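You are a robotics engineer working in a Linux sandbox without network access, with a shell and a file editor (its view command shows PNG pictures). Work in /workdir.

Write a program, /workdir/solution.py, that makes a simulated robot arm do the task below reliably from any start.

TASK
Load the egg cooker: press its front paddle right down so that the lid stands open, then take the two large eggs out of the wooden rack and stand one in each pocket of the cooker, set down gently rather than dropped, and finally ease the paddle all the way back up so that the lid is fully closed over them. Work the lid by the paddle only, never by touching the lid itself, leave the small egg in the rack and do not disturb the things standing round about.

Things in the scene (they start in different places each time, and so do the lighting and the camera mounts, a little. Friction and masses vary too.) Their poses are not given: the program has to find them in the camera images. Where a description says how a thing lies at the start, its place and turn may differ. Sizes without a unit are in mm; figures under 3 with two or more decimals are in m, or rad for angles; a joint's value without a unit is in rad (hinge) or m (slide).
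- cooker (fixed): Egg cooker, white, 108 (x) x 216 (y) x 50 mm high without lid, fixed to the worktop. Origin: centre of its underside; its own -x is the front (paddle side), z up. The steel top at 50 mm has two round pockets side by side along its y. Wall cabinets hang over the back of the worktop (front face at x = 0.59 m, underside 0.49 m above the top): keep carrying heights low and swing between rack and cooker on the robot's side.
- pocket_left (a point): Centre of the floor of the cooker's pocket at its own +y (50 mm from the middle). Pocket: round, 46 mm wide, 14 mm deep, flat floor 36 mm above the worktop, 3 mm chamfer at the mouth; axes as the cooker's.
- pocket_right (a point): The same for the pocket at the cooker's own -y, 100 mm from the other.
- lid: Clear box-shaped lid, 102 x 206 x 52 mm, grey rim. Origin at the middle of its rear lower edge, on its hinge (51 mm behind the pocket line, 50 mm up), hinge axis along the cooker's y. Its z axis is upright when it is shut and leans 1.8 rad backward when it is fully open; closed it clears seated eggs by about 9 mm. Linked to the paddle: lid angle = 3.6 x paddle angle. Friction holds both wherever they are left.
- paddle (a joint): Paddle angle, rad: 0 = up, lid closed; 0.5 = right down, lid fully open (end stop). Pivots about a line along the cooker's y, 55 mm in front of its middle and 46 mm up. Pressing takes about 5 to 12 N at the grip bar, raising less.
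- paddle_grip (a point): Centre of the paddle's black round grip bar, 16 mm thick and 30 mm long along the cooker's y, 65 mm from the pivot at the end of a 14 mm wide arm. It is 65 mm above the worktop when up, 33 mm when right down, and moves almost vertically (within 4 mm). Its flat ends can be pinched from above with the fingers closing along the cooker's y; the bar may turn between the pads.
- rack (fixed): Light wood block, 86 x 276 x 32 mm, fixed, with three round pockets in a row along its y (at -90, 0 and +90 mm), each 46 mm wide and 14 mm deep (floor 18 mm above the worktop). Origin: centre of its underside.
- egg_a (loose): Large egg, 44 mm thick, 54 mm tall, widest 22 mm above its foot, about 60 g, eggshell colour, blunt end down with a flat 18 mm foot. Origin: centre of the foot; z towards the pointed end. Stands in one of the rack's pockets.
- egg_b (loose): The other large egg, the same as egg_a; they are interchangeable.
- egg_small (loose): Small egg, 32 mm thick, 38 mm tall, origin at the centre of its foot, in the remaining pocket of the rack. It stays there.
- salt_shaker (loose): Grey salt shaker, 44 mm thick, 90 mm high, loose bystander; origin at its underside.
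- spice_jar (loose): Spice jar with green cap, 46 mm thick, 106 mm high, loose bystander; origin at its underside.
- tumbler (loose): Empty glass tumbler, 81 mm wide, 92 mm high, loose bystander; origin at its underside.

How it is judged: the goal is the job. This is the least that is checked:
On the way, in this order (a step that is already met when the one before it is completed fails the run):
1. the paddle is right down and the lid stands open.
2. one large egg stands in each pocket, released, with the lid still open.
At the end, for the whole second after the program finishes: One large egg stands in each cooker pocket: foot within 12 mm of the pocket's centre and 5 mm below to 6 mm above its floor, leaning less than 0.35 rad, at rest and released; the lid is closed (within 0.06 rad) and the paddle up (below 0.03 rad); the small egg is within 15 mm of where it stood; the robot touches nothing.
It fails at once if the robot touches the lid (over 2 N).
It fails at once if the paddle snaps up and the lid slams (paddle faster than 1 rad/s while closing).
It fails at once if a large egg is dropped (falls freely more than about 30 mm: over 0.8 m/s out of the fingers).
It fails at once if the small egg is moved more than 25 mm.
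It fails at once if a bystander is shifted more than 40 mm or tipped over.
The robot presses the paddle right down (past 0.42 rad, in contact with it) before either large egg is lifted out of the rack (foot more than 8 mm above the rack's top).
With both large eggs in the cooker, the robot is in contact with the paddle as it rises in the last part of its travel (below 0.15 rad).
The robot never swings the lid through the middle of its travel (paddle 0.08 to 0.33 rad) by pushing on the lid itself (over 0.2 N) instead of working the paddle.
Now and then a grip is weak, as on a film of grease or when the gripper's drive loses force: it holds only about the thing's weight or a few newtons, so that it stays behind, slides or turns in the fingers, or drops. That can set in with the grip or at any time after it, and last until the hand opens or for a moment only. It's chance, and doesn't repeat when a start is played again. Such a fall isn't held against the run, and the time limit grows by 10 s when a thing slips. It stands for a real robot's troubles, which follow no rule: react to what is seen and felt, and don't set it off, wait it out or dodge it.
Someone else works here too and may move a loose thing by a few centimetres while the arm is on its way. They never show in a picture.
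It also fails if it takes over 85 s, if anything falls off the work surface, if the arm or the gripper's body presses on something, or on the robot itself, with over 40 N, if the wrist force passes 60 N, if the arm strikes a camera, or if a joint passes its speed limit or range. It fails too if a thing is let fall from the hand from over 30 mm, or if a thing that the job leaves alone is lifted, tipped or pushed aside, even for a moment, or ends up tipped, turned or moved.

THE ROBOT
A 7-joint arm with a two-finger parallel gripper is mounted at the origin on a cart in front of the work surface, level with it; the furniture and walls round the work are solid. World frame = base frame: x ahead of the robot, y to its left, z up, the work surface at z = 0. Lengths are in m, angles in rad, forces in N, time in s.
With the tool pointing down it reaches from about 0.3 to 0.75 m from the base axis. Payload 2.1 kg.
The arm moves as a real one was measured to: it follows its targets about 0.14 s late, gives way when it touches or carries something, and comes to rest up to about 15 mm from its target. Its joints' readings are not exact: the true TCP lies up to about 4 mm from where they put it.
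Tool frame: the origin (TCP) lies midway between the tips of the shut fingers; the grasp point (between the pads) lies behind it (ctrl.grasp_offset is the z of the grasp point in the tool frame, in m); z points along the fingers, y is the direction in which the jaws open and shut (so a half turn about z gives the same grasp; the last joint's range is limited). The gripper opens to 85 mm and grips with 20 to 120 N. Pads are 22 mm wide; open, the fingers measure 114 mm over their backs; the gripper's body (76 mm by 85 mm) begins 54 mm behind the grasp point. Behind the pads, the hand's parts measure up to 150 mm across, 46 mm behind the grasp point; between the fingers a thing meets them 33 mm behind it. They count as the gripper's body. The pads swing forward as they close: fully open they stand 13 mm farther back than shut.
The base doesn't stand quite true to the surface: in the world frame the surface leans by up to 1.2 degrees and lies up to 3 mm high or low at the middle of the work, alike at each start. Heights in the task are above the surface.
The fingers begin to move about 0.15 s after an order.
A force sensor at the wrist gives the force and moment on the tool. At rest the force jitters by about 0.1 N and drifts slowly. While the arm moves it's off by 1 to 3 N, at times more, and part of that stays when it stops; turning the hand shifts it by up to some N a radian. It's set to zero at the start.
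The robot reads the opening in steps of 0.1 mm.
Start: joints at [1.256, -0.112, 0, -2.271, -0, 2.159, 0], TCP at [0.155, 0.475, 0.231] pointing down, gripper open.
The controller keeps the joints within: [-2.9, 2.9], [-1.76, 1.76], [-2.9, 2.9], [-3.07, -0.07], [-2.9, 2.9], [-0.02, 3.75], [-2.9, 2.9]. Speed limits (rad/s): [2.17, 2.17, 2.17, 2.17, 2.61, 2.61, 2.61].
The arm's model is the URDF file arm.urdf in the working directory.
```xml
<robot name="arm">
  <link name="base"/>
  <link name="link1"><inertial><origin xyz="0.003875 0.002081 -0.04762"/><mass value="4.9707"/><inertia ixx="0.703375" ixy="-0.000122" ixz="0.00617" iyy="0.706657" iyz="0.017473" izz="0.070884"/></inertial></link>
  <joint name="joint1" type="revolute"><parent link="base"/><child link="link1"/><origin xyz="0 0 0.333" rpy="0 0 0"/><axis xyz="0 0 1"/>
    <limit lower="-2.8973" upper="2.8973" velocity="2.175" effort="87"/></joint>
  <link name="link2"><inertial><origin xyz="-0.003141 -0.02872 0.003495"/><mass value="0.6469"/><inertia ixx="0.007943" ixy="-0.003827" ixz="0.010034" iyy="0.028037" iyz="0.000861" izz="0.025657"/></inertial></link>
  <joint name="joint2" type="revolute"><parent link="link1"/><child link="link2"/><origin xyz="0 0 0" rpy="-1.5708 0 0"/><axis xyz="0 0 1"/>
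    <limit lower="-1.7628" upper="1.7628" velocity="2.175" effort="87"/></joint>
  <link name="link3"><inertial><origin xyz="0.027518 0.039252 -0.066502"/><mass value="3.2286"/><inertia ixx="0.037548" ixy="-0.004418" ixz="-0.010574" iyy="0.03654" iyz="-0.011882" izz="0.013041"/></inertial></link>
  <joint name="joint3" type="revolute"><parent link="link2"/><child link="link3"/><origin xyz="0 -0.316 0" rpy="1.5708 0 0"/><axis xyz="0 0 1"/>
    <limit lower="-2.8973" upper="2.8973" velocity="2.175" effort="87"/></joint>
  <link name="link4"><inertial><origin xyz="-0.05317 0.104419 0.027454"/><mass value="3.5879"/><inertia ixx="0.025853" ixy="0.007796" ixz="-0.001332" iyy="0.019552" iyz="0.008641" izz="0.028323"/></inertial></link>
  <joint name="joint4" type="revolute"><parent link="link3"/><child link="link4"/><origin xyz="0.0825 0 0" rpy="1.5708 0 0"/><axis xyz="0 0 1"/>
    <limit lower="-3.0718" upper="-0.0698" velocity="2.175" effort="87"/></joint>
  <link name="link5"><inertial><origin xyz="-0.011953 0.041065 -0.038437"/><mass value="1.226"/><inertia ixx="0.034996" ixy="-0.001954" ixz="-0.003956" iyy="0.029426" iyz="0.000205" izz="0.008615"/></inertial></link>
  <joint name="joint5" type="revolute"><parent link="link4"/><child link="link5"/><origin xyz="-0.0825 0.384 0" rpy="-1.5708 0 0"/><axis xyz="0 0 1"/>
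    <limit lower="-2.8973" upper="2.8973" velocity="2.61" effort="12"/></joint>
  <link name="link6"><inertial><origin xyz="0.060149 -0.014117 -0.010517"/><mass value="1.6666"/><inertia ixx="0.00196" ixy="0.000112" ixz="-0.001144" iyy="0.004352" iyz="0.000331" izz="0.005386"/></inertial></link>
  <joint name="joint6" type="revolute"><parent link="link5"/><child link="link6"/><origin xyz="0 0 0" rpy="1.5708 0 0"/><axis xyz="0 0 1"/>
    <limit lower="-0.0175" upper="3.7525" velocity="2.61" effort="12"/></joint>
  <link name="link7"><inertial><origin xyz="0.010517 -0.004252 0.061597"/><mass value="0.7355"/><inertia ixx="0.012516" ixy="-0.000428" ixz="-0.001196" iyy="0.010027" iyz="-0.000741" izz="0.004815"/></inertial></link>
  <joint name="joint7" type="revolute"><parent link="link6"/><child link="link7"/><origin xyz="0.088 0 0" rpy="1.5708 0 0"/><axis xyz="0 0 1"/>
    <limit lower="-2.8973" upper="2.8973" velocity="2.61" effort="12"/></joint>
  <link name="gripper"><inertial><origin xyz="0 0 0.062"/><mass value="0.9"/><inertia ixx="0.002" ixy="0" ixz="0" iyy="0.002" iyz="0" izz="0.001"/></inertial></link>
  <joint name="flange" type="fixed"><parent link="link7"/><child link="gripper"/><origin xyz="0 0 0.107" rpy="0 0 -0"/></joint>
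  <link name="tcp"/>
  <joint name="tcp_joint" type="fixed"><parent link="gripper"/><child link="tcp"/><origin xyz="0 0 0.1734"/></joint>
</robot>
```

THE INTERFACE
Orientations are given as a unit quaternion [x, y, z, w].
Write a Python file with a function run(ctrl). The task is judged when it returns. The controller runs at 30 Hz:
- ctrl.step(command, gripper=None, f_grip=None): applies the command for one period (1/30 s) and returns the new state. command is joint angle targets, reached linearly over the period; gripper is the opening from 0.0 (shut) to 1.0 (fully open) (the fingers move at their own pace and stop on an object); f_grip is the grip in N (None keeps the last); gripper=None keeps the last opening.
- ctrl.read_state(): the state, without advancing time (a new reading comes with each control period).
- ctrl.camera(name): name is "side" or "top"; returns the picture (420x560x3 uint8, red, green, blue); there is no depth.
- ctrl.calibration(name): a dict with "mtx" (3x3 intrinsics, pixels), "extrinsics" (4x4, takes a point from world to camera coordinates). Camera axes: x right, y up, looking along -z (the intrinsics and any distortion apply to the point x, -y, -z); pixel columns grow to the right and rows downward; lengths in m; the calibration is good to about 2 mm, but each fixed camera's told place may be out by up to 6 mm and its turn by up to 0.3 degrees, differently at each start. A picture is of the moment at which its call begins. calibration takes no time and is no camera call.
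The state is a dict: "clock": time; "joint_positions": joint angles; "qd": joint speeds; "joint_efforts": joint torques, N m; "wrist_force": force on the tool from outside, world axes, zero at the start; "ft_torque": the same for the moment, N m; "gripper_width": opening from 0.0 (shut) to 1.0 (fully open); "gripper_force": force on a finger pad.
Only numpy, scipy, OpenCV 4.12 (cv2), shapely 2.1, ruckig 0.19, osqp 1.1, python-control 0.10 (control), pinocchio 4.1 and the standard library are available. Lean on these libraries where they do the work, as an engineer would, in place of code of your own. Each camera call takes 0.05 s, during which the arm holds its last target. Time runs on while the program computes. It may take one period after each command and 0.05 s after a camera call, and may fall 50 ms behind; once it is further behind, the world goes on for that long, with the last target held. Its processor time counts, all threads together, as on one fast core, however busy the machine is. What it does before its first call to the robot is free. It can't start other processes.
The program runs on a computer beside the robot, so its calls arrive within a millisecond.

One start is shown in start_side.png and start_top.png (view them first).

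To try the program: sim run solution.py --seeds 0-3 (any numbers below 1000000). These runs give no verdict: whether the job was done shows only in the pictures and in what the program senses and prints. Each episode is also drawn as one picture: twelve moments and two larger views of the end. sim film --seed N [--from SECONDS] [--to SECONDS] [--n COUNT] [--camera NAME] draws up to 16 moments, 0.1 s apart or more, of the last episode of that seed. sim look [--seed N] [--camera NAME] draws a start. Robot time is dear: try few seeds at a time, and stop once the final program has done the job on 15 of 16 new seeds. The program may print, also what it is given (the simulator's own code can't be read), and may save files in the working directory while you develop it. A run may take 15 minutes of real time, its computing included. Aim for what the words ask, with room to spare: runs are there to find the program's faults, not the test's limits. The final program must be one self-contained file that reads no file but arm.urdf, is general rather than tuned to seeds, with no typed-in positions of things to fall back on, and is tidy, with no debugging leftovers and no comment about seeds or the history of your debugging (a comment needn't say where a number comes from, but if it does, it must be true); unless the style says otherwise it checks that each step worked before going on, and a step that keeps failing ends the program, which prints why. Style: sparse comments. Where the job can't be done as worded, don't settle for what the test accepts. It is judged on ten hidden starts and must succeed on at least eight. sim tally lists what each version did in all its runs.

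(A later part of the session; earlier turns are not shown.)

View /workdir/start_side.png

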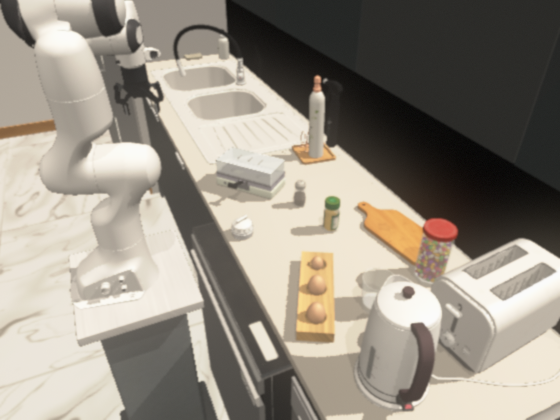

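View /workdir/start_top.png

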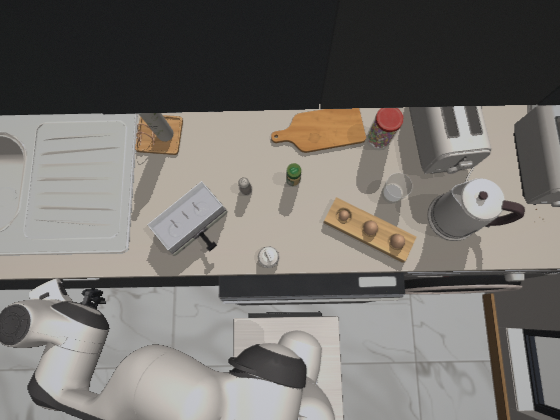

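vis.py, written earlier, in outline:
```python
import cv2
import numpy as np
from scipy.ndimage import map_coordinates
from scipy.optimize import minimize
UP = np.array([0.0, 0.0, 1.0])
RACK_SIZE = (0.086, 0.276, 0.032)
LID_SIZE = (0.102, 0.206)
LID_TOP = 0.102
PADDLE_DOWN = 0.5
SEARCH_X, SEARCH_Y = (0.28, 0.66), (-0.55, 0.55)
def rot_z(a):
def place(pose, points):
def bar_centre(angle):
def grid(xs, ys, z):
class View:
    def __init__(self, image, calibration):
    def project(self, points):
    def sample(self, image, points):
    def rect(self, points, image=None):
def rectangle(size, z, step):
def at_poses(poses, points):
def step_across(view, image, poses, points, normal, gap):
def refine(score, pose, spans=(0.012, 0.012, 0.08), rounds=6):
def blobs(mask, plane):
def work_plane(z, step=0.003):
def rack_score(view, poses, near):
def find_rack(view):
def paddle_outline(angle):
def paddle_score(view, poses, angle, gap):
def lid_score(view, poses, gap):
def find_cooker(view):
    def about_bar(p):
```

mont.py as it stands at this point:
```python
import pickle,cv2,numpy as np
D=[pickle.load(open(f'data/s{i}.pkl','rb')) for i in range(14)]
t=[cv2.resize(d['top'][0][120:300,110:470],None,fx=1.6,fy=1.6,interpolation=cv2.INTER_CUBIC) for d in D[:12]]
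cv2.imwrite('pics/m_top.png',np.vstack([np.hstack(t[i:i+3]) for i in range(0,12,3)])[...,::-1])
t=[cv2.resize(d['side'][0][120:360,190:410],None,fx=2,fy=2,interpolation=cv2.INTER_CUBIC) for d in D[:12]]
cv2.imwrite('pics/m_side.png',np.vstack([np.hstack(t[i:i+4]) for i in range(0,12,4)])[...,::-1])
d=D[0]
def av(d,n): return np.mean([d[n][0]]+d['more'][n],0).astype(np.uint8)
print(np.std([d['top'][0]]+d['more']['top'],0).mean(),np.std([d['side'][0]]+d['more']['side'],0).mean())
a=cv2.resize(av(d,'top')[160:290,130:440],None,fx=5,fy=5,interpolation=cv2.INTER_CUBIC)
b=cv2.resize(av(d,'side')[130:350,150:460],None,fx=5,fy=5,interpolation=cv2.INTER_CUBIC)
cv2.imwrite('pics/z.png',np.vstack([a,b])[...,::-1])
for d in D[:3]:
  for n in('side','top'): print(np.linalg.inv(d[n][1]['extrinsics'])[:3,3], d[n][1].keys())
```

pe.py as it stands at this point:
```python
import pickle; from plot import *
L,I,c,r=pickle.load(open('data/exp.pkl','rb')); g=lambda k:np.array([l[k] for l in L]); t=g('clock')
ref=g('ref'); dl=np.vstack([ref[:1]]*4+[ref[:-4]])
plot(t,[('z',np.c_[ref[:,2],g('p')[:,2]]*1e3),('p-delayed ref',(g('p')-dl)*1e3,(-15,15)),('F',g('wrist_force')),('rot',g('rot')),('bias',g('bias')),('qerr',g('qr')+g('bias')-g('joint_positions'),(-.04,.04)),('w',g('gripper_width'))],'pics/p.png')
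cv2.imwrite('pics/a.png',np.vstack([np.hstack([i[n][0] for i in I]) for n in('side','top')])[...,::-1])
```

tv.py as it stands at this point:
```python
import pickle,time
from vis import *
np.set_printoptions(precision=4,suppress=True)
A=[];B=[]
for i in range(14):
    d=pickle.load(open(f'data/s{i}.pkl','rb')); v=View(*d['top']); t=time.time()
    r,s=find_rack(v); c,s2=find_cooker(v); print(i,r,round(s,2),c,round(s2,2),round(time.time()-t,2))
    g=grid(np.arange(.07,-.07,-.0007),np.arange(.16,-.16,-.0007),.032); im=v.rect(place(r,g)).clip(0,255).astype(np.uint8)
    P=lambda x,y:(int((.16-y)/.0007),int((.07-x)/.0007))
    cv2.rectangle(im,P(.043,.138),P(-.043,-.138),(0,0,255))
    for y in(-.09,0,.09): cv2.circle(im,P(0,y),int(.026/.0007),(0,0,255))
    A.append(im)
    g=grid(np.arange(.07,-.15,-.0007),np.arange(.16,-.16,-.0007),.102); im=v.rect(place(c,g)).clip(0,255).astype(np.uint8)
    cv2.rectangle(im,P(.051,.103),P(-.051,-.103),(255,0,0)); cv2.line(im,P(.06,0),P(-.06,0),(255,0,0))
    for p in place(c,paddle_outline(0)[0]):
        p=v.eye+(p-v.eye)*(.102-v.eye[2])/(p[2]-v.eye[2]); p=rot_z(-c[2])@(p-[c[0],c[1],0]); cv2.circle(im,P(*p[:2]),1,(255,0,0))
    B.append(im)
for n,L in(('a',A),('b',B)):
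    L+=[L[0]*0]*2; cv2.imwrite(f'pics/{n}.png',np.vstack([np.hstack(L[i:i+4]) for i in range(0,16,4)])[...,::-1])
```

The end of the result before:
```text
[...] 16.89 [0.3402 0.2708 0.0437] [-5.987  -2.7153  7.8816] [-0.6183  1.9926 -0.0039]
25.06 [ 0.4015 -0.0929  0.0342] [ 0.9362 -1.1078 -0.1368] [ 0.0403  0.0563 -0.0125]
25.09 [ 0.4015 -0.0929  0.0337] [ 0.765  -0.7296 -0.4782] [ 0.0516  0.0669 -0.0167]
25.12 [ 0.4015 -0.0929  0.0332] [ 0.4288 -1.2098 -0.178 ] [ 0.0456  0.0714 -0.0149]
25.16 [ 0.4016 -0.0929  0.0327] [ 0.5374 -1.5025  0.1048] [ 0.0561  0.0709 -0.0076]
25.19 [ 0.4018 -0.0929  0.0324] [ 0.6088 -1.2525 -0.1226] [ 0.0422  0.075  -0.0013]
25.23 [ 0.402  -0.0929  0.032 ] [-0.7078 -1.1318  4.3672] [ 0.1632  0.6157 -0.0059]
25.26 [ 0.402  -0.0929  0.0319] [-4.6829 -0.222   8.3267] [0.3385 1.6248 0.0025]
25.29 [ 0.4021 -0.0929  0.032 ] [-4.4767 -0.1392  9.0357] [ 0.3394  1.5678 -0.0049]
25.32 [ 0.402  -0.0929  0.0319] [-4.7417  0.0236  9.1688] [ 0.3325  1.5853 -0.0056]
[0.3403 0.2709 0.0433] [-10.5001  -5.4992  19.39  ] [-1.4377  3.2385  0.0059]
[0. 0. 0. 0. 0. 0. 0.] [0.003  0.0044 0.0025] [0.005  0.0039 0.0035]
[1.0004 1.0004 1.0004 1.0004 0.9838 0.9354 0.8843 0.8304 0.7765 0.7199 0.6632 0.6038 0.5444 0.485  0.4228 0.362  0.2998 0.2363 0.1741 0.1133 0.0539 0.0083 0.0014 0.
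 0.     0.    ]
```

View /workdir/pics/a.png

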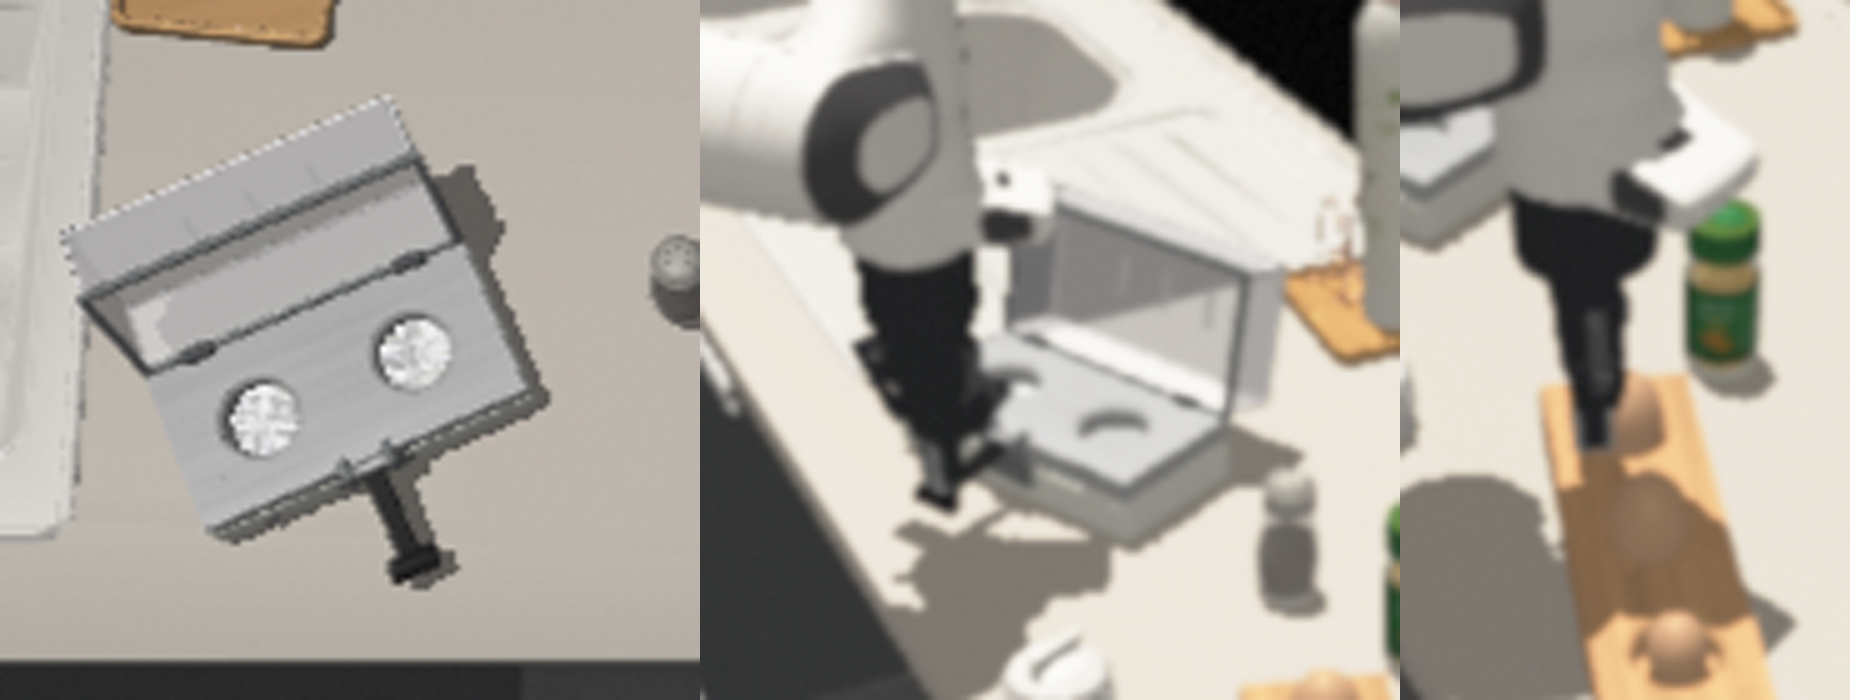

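```bash
cd /workdir; cat > ident2.py <<'E'
exec(open('ident.py').read().split('for j in')[0])
J=np.array([pin.computeFrameJacobian(m,d,x,m.getFrameId('gripper'),pin.LOCAL_WORLD_ALIGNED).copy() for x in q])
# torque balance per moving joint, scale fixed by inertia and contact force
for kx in (200,400,750):
 for dl in (0,.0167,.033,.05):
  e=np.stack([np.interp(t-dl,t,u[:,j]) for j in range(7)],1)-q
  Kx=np.diag([kx]*3+[15]*3);Dx=np.diag([37]*3+[2]*3)
  tc=np.array([(np.diag([40,30,50,25,35,25,10])+J[i].T@Kx@J[i])@e[i]-(np.diag([4,6,5,5,3,2,1])+J[i].T@Dx@J[i])@v[i] for i in range(len(t))])
  o=[]
  for j in (0,1,2,3,5,6):
    k=abs(v[:,j])>.012;A=np.c_[np.sign(v[:,j]),v[:,j],np.ones(len(t))][k];y=(tc-T-E)[k,j];x=np.linalg.lstsq(A,y)[0];o.append([np.std(A@x-y),*x])
  print(kx,dl,*np.round(np.array(o).T,2))
E
python ident2.py
```

```text
200 0 [0.25 0.49 0.8  0.45 0.19 0.09] [0.85 1.14 0.01 0.36 0.42 0.36] [-0.42 -2.13 17.08 -1.76  1.35  0.59] [-0.06 -0.87  0.95  0.05  0.04  0.11]
200 0.0167 [0.36 0.54 0.99 0.49 0.17 0.03] [ 0.84  1.12 -0.13  0.32  0.41  0.4 ] [-1.79 -2.72 20.88 -2.46  1.13  0.03] [-0.03 -0.88  1.1   0.03  0.05  0.03]
200 0.033 [0.5  0.61 1.19 0.53 0.16 0.07] [ 0.83  1.09 -0.26  0.29  0.39  0.45] [-3.13 -3.29 24.6  -3.13  0.9  -0.52] [ 0.   -0.88  1.25  0.02  0.06 -0.04]
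200 0.05 [0.62 0.69 1.39 0.57 0.16 0.14] [ 0.82  1.08 -0.39  0.25  0.38  0.49] [-4.56 -3.98 28.25 -3.88  0.65 -1.09] [ 0.03 -0.88  1.41  0.01  0.06 -0.12]
400 0 [0.35 0.38 0.42 0.23 0.1  0.09] [1.17 1.51 0.64 1.02 0.41 0.36] [ 3.61  1.53 -2.54  1.61  0.24  0.59] [ 0.01 -0.99  0.15  0.29  0.01  0.11]
400 0.0167 [0.17 0.27 0.16 0.18 0.09 0.03] [1.15 1.48 0.39 0.95 0.39 0.4 ] [1.73 0.66 4.22 0.54 0.12 0.03] [ 0.05 -1.    0.41  0.27  0.02  0.03]
400 0.033 [0.21 0.24 0.33 0.2  0.08 0.07] [1.13 1.45 0.16 0.89 0.37 0.45] [-0.1  -0.18 10.81 -0.51 -0.   -0.52] [ 0.1  -1.01  0.66  0.24  0.03 -0.04]
400 0.05 [0.38 0.32 0.65 0.27 0.08 0.14] [ 1.1   1.43 -0.06  0.81  0.36  0.49] [-2.05 -1.19 17.31 -1.64 -0.15 -1.09] [ 0.14 -1.02  0.92  0.21  0.04 -0.12]
750 0 [1.13 1.37 2.45 0.99 0.28 0.09] [1.74 2.15 1.72 2.19 0.39 0.36] [ 10.67   7.93 -36.87   7.52  -1.69   0.59] [ 0.12 -1.19 -1.25  0.73 -0.04  0.11]
750 0.0167 [0.78 1.11 1.87 0.8  0.26 0.03] [1.69 2.11 1.31 2.06 0.37 0.4 ] [  7.9    6.58 -24.95   5.79  -1.64   0.03] [ 0.2  -1.21 -0.81  0.67 -0.03  0.03]
750 0.033 [0.46 0.87 1.32 0.63 0.23 0.07] [1.65 2.08 0.9  1.93 0.34 0.45] [  5.2    5.25 -13.31   4.1   -1.59  -0.52] [ 0.27 -1.24 -0.38  0.62 -0.02 -0.04]
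750 0.05 [0.25 0.66 0.75 0.48 0.21 0.14] [1.6  2.06 0.52 1.79 0.32 0.49] [ 2.33  3.67 -1.85  2.27 -1.54 -1.09] [ 0.34 -1.26  0.07  0.56 -0.   -0.12]
```

```bash
cd /workdir; cat > tune.py <<'E'
import numpy as np,pinocchio as pin,itertools
from multiprocessing import Pool
m=pin.buildModelFromUrdf('arm.urdf');d=m.createData();f=m.getFrameId('tcp');fl=m.getFrameId('gripper');DT=1/30
KQ=np.diag([40,30,50,25,35,25,10.]);DQ=np.diag([4,6,5,5,3,2,1.]);KX=np.diag([400]*3+[15]*3);DX=np.diag([37]*3+[2]*3)
FR=np.array([1.14,1.46,.8,.92,.4,.38,.4]);B=np.array([0,-1,0,.25,0,0,0])
def fk(q): pin.framesForwardKinematics(m,d,q);return d.oMf[f].copy()
def ik(q,p,n=2):
    q=q.copy()
    for _ in range(n):
        T=fk(q);J=pin.computeFrameJacobian(m,d,q,f,pin.LOCAL_WORLD_ALIGNED);k=[0,1,3,4,5,6];q[k]+=np.linalg.solve(J[:,k],np.r_[p-T.translation,pin.log3(np.diag([1.,-1,-1])@T.rotation.T)])
    return q
def KD(q):
    J=pin.computeFrameJacobian(m,d,q,fl,pin.LOCAL_WORLD_ALIGNED);return KQ+J.T@KX@J,DQ+J.T@DX@J
P=[np.array([.42,.25,.15])];fine=[0]
def mv(dp,T,fi,lin=False):
    p=P[-1]
    for u in np.linspace(0,1,int(T*30)+1)[1:]: P.append(p+np.array(dp)*(u if lin else u**3*(10-15*u+6*u*u)));fine.append(fi)
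mv([0,0,0],.3,0);mv([0,-.45,0],1.8,0);mv([0,0,-.09],.8,0);mv([0,0,0],.3,1);mv([0,0,-.015],1,1,1);mv([0,0,.003],.3,1);mv([0,0,0],.5,1);mv([.01,0,0],.7,1,1);mv([-.005,.005,0],.5,1);mv([0,0,0],1,1);mv([0,0,.03],.8,1);mv([0,0,0],1,1)
Q=[ik(np.array([.5,0,0,-2.3,0,2.3,.5]),P[0],20)]
for p in P[1:]:Q.append(ik(Q[-1],p))
Q=np.array(Q);P=np.array(P);fine=np.array(fine,bool);V=np.gradient(Q,DT,axis=0);A=np.gradient(V,DT,axis=0)
def sim(par,fs,dl):
    kp,kd,ki,ff,lam,v0=par
    q=Q[0].copy();v=np.zeros(7);I=np.zeros(7);U=[q.copy()]*10;E=[];n=8;h=DT/n
    for i in range(len(Q)-3):
        e=Q[i]-q;K,D=KD(q);I=I+ki*DT*e;M=pin.crba(m,d,q)+.1*np.eye(7)
        u=Q[i+2]+kp*e+kd*(V[i]-v)+I+np.linalg.solve(K,D@V[i+2]+M@A[i+2]*.7+ff*FR*np.tanh((V[i+2]+lam*e)/v0))
        u0=U[-1];Mi=np.linalg.inv(M+h*D);fr=np.zeros(7)
        for k in range(n):
            U.append(u0+(u-u0)*(k+1)/n)
            v=Mi@(M@v+h*(K@(U[-1-dl]-q)-B)+fr)
            for _ in range(3):
                for j in range(7):
                    x=min(max(fr[j]-v[j]/Mi[j,j],-h*fs*FR[j]),h*fs*FR[j]);v+=Mi[j]*(x-fr[j]);fr[j]=x
            q=q+h*v
        if abs(q).max()>5: return [99,99,99]
        E.append(np.linalg.norm(fk(q).translation-P[i+1])*1e3)
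    E=np.array(E);k=fine[1:-2];return [np.sqrt((E[k]**2).mean()),E[k].max(),E.max()]
def ev(par): return par,np.array([sim(par,*x) for x in((.75,7),(1,6),(1.3,6))])
if __name__=='__main__':
    R=Pool(4).map(ev,list(itertools.product((0,.5,1,1.5),(0,.06,.12),(1,3),(.6,.85),(0,4,10),(.01,))))
    R.sort(key=lambda r:r[1][:,0].mean())
    for p,r in R[:14]+R[20::15]:print(p,*np.round(r.T,1))
E
OMP_NUM_THREADS=1 OPENBLAS_NUM_THREADS=1 python tune.py
```

```text
(1.5, 0.12, 3, 0.85, 10, 0.01) [0.4 0.6 1.1] [1.2 1.3 2.4] [1.7 2.  2.7]
(1.5, 0.06, 3, 0.85, 10, 0.01) [0.4 0.6 1.1] [1.5 1.5 2.5] [2.  2.3 3. ]
(1.5, 0.12, 1, 0.85, 10, 0.01) [0.4 0.6 1.2] [0.9 1.2 2.1] [2.3 2.  2.7]
(1.5, 0.06, 1, 0.85, 10, 0.01) [0.4 0.6 1.3] [0.9 1.4 2.4] [2.5 2.4 3.1]
(1, 0.12, 3, 0.85, 10, 0.01) [0.5 0.7 1.2] [1.2 1.6 2.9] [2.  2.2 2.9]
(1.5, 0.12, 1, 0.85, 4, 0.01) [0.5 0.6 1.3] [1.1 1.3 2.2] [2.2 2.  2.7]
(1, 0.12, 1, 0.85, 10, 0.01) [0.4 0.6 1.4] [0.9 1.2 2.2] [2.6 2.3 3. ]
(1, 0.06, 3, 0.85, 10, 0.01) [0.5 0.7 1.3] [1.6 1.8 3. ] [2.4 2.6 3.4]
(1.5, 0, 3, 0.85, 10, 0.01) [0.6 0.7 1.1] [2.2 1.4 2.6] [2.5 2.7 3.5]
(1.5, 0.12, 3, 0.85, 4, 0.01) [0.6 0.8 1.2] [1.1 1.7 2.7] [1.7 2.  2.7]
(1.5, 0, 1, 0.85, 10, 0.01) [0.6 0.6 1.3] [1.7 1.5 2.7] [2.8 2.8 3.6]
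(1.5, 0.06, 3, 0.85, 4, 0.01) [0.6 0.8 1.2] [1.6 1.8 2.8] [2.1 2.3 3. ]
(1.5, 0.06, 1, 0.85, 4, 0.01) [0.6 0.7 1.4] [1.1 1.4 2.5] [2.4 2.4 3.1]
(1, 0.06, 1, 0.85, 10, 0.01) [0.5 0.7 1.5] [0.9 1.4 2.5] [2.9 2.6 3.5]
(1, 0.12, 3, 0.85, 4, 0.01) [0.6 0.9 1.4] [1.3 2.1 3.3] [2.1 2.2 3.3]
(1, 0.12, 3, 0.6, 10, 0.01) [0.6 1.1 1.6] [1.5 2.6 3.7] [2.3 2.8 3.7]
(1, 0, 3, 0.6, 10, 0.01) [0.7 1.2 1.7] [1.9 2.8 3.9] [3.2 3.8 4.7]
(1, 0.06, 1, 0.6, 10, 0.01) [0.6 1.3 2. ] [1.3 2.3 3.1] [2.8 3.3 4.2]
(0, 0, 1, 0.85, 10, 0.01) [0.8 1.2 2.3] [3.2 3.  4.3] [4.5 4.5 5.7]
(0, 0.06, 1, 0.85, 4, 0.01) [0.9 1.4 2.3] [2.7 2.6 4.1] [4.  4.1 4.8]
(1, 0.06, 1, 0.6, 0, 0.01) [0.9 1.9 2.4] [2.2 2.5 3.7] [2.8 3.3 4.2]
(0, 0, 3, 0.6, 10, 0.01) [1.2 2.  2.8] [3.8 4.2 5.9] [4.8 5.  7.3]
(0, 0.06, 1, 0.6, 0, 0.01) [1.3 2.6 3.6] [2.9 3.7 5.5] [3.9 4.6 5.9]
```

```bash
cd /workdir; cat > tv2.py <<'E'
import pickle,time
from vis import *
np.set_printoptions(precision=3,suppress=True,linewidth=200)
def turned(profile):
    a=np.linspace(0,2*np.pi,48,endpoint=False)
    return np.vstack([np.c_[r*np.cos(a),r*np.sin(a),np.full(len(a),z)] for r,z in profile])
z=.027*(1-np.cos(np.linspace(0,np.pi,30)))
EGG=turned(zip(.022*np.sqrt(np.maximum(0,1-((z-.022)/np.where(z<.022,.0241,.032))**2)),z))
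SMALL=EGG*[32/44,32/44,38/54]
def outline(view,solid,at,n=32):
    d=at-view.eye;d/=np.linalg.norm(d);u=np.cross(d,[1,0,0]);u/=np.linalg.norm(u);a=np.linspace(0,2*np.pi,n,endpoint=False)
    N=np.outer(np.cos(a),u)+np.outer(np.sin(a),np.cross(d,u));return solid[(solid@N.T).argmax(0)]+at[2]*UP,N
A=[];B=[]
D=[pickle.load(open(f'data/s{i}.pkl','rb')) for i in range(14)]+[pickle.load(open('data/exp.pkl','rb'))[1][2]]*2
for i,d in enumerate(D):
    v=View(*d['top']); s=View(*d['side'])
    if i<14:
        r,_=find_rack(v); s.wood=(s.rgb[...,0]-s.rgb[...,2])/100
        r2,sc=refine(lambda p:rack_score(s,p,r),r,(.012,.012,0))
        if i==0:k=r,r2
    else: r,r2=k
    s.P[:,3]+=s.P[:,:2]@(r2-r)[:2]; print(i,(r2-r)[:2]*1e3,end=' ')
    for w in(v,s):
        L=np.log(w.rgb+8); w.yellow=2*L[...,1]-L[...,0]-L[...,2]
    for y in(-.09,0,.09):
        at=place(r,[0,y,.018]);o=[]
        for S in(EGG,SMALL):
            ol=outline(s,S,at)
            p,val=refine(lambda p:-np.tanh(10*step_across(s,s.wood,p,*ol,.003)).mean(1),np.r_[at[:2],0],(.003,.003,0),3); o+=[val]
        rr=lambda r_:v.sample(v.log,turned([(r_,0)])+at+.019*UP).mean()
        print(np.round(o,2),'%.2f'%(rr(.020)-rr(.0145)),end=' ')
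    print()
    A.append(np.hstack([cv2.resize(x[210:340,270:340],None,fx=3,fy=3) for x in(s.wood*170,s.yellow*700+60)]).clip(0,255).astype(np.uint8))
    im=cv2.resize(d['top'][0],None,fx=2,fy=2)
    g=grid(np.arange(-.2,.25,.005),np.arange(-.3,.3,.005),0).reshape(-1,3)
    for (R,H),col in zip(((.022,.09),(.023,.106),(.0405,.092)),((255,0,0),(0,0,255),(255,0,255))):
        gg=place(r,g[(abs(g[:,0])>.04+R*.7)|(abs(g[:,1])>.135+R*.7)])
        S=turned([(R,0),(R,H)] if H>.1 else [(R*.85,0),(R,H)] if R>.03 else [(R,0),(R,.04),(.016,.08),(.008,.09)])
        sc=1
        for w in(v,s):
            st=step_across(w,w.log,gg,*outline(w,S,np.r_[r[:2],0]),.004)
            sc=sc*np.maximum(0,np.tanh(-st*(15 if R>.03 else 4)).mean(1))
        for _ in range(2):
            j=sc.argmax();uv=(v.project(gg[j]+H*UP)*2+.5).astype(int);cv2.circle(im,tuple(uv),int(R*700),col);cv2.putText(im,'%.2f'%sc[j],tuple(uv+[10,int(H*1e3)-100]),0,.4,col);sc[np.linalg.norm(gg-gg[j],axis=1)<.045]=0
    B.append(im[250:560,420:870])
for n,L in(('a',A),('b',B)):
    x=np.vstack([np.hstack(L[i:i+4]) for i in range(0,16,4)]);cv2.imwrite(f'pics/{n}.png',x[...,::-1] if x.ndim==3 else x)
E
sed -i '/print(np.round(sorted/d; /print(len(seeds)/d' vis.py; python tv2.py
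```

View /workdir/pics/a.png

View /workdir/pics/b.png

```text
0 [-9.375 -2.063] [0.47 0.9 ] 0.14 [0.94 0.68] -0.16 [0.38 0.68] -0.17 
1 [  3.75  -15.563] [0.95 0.37] -0.11 [0.47 0.85] 0.01 [0.52 0.45] -0.13 
2 [-1.5   3.75] [0.49 0.92] 0.08 [0.94 0.73] -0.20 [0.44 0.76] -0.17 
3 [-0.75  -0.563] [0.85 0.44] -0.15 [0.45 0.89] 0.13 [0.37 0.49] -0.15 
4 [ 3.    -8.062] [0.91 0.37] -0.20 [0.93 0.39] -0.19 [0.16 0.87] 0.10 
5 [ 0.188 -0.187] [0.85 0.31] -0.18 [0.88 0.32] -0.19 [0.17 0.79] 0.09 
6 [2.438 5.062] [0.56 0.85] 0.07 [0.89 0.48] -0.13 [0.4  0.52] -0.13 
7 [-7.688  1.312] [0.97 0.53] -0.20 [0.51 0.96] 0.12 [0.42 0.59] -0.22 
8 [-0.188 -7.875] [0.81 0.24] -0.17 [0.52 0.8 ] 0.14 [0.44 0.34] -0.20 
9 [-14.062  -0.375] [0.57 0.87] 0.01 [0.97 0.66] -0.18 [0.44 0.68] -0.18 
10 [-1.875  4.687] [0.94 0.35] -0.11 [0.45 0.9 ] 0.07 [0.47 0.4 ] -0.12 
11 [9.938 4.313] [0.39 0.89] 0.00 [0.8  0.47] -0.11 [0.46 0.53] -0.11 
12 [-5.438 -2.437] [0.95 0.57] -0.17 [0.94 0.6 ] -0.16 [0.3  0.89] 0.06 
13 [-7.688 -3.   ] [0.54 0.93] 0.04 [0.98 0.5 ] -0.13 [0.42 0.53] -0.13 
14 [-9.375 -2.063] 
Traceback (most recent call last):
  File "/workdir/tv2.py", line 29, in <module>
    p,val=refine(lambda p:-np.tanh(10*step_across(s,s.wood,p,*ol,.003)).mean(1),np.r_[at[:2],0],(.003,.003,0),3); o+=[val]
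          ~~~~~~^^^^^^^^^^^^^^^^^^^^^^^^^^^^^^^^^^^^^^^^^^^^^^^^^^^^^^^^^^^^^^^^^^^^^^^^^^^^^^^^^^^^^^^^^^^^^^^^
  File "/workdir/vis.py", line 75, in refine
    values = score(trials)
  File "/workdir/tv2.py", line 29, in <lambda>
    p,val=refine(lambda p:-np.tanh(10*step_across(s,s.wood,p,*ol,.003)).mean(1),np.r_[at[:2],0],(.003,.003,0),3); o+=[val]
                                                    ^^^^^^
AttributeError: 'View' object has no attribute 'wood'
```

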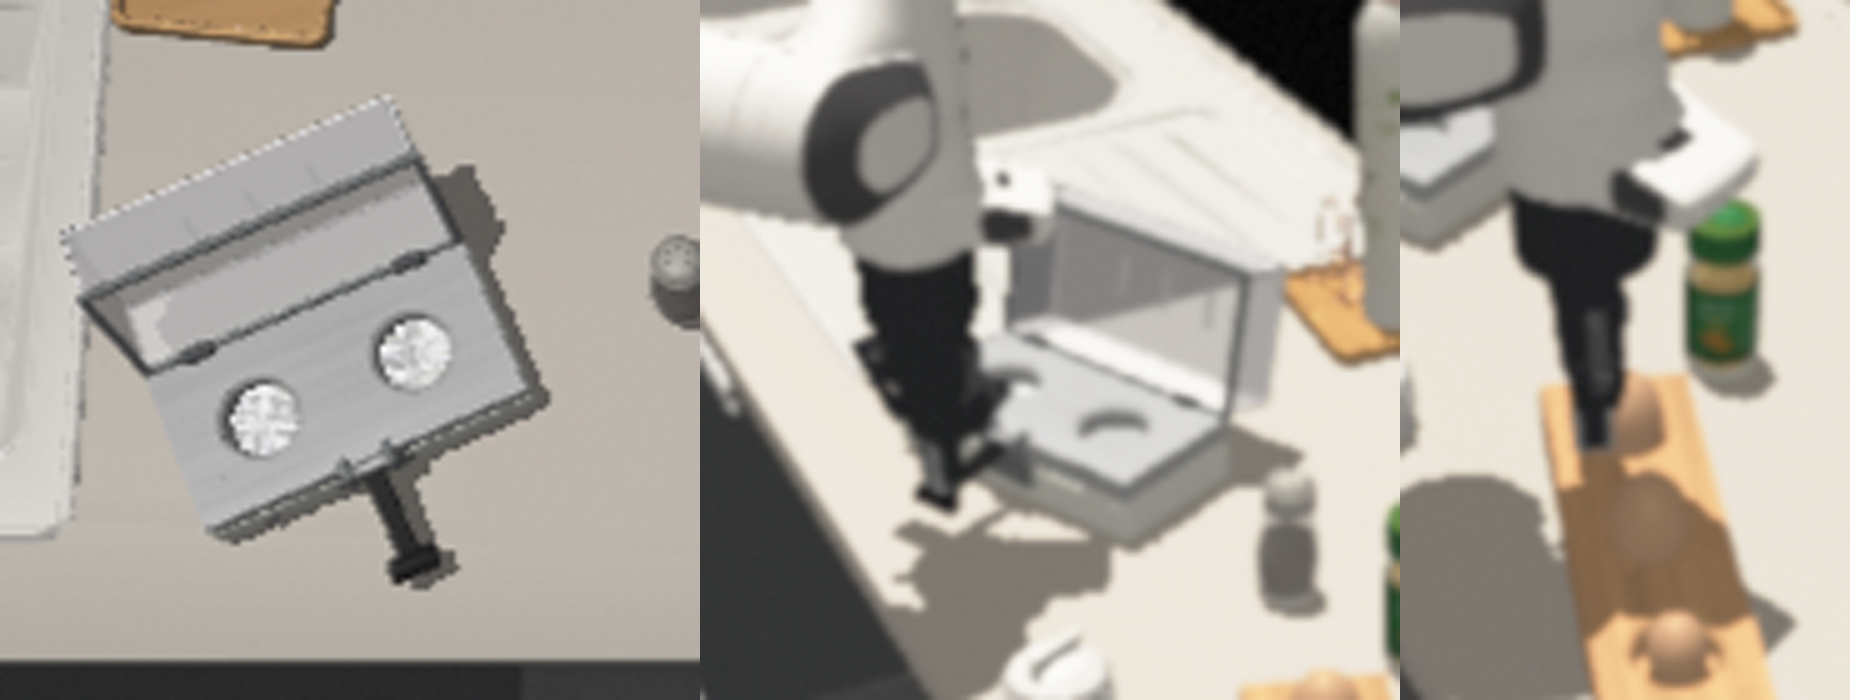

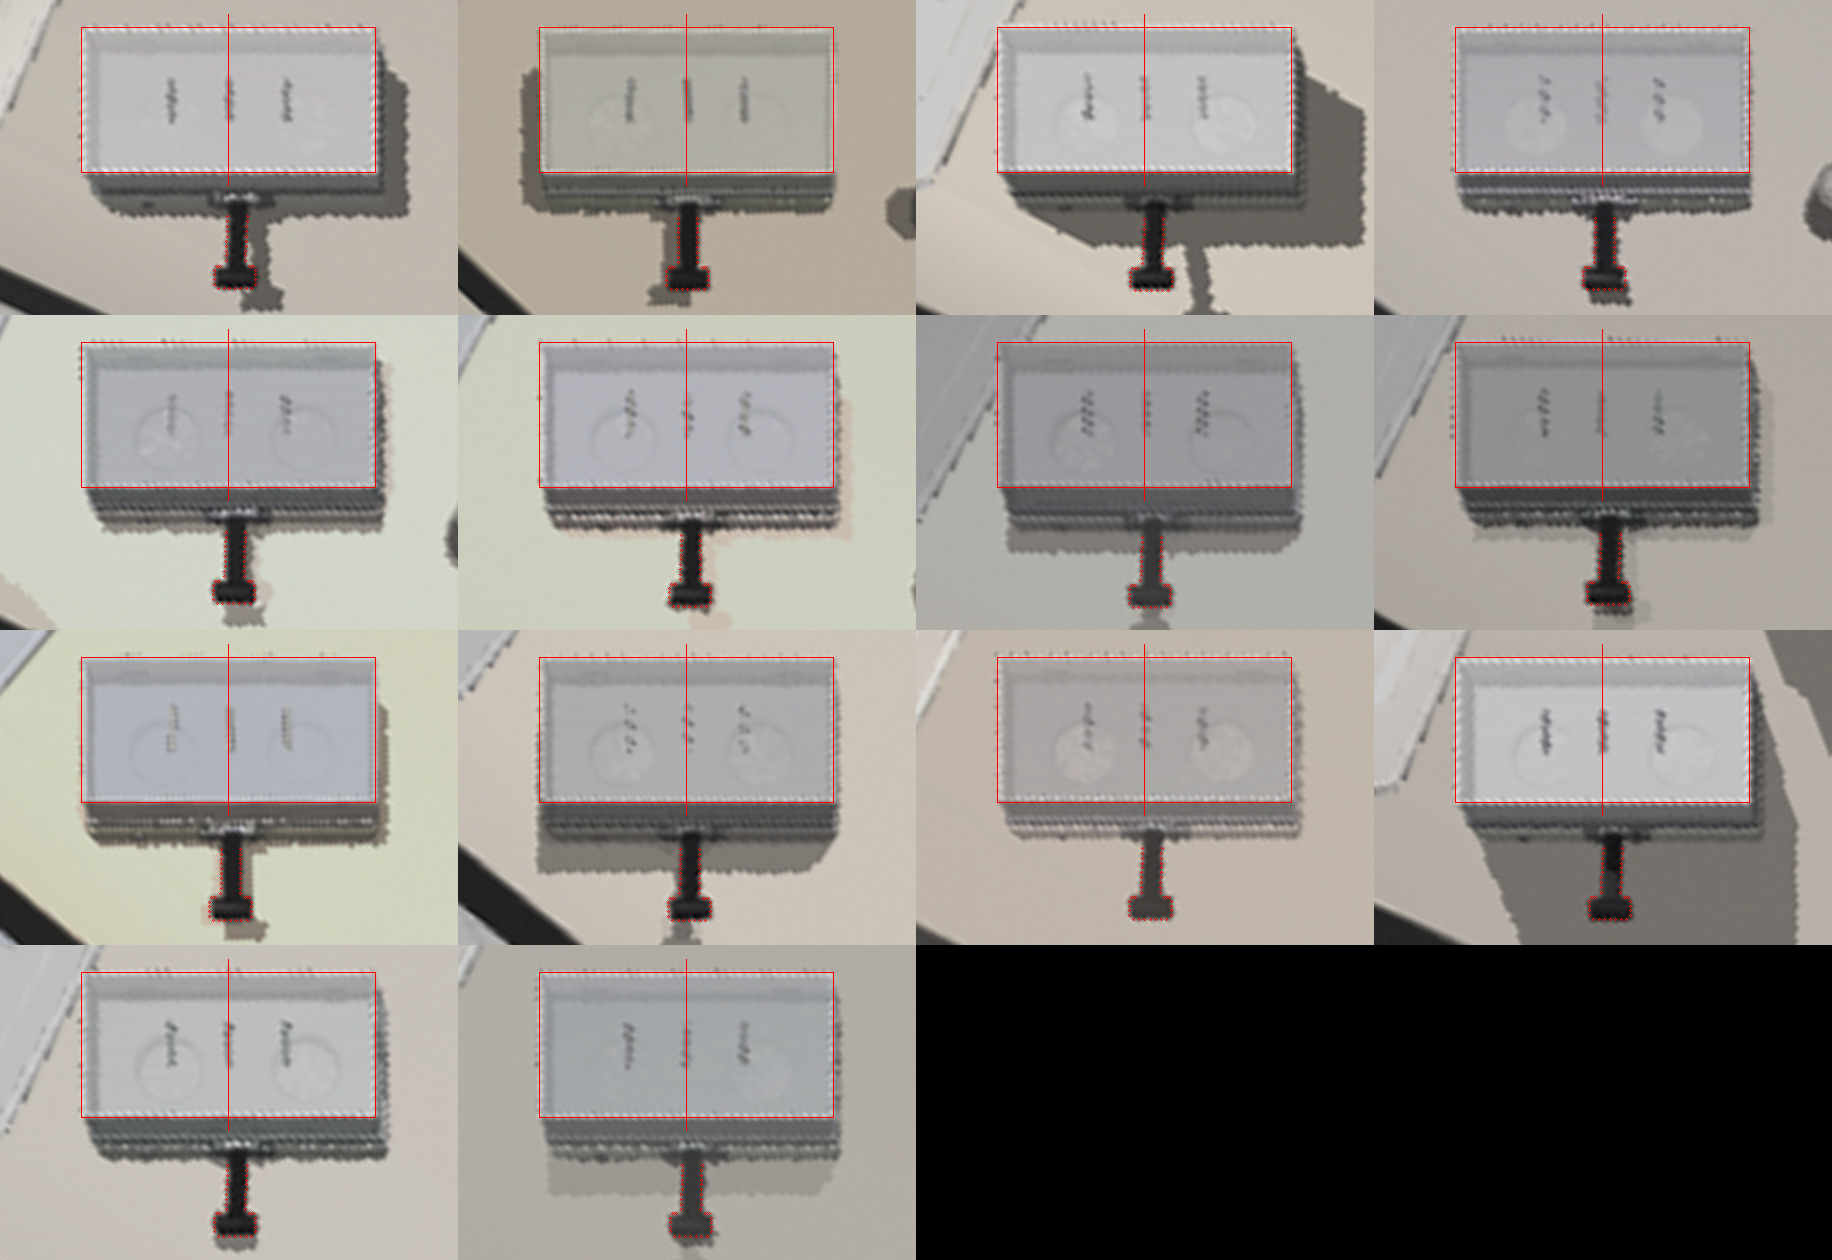

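```bash
cd /workdir; sed -i 's/    else: r,r2=k/    else: r,r2=k; s.wood=(s.rgb[...,0]-s.rgb[...,2])\/100/' tv2.py; python tv2.py | tail -1
```

View /workdir/pics/a.png

View /workdir/pics/b.png

```text
15 [-9.375 -2.063] [0.46 0.6 ] 0.14 [0.69 0.22] -0.03 [0.52 0.46] 0.12
```

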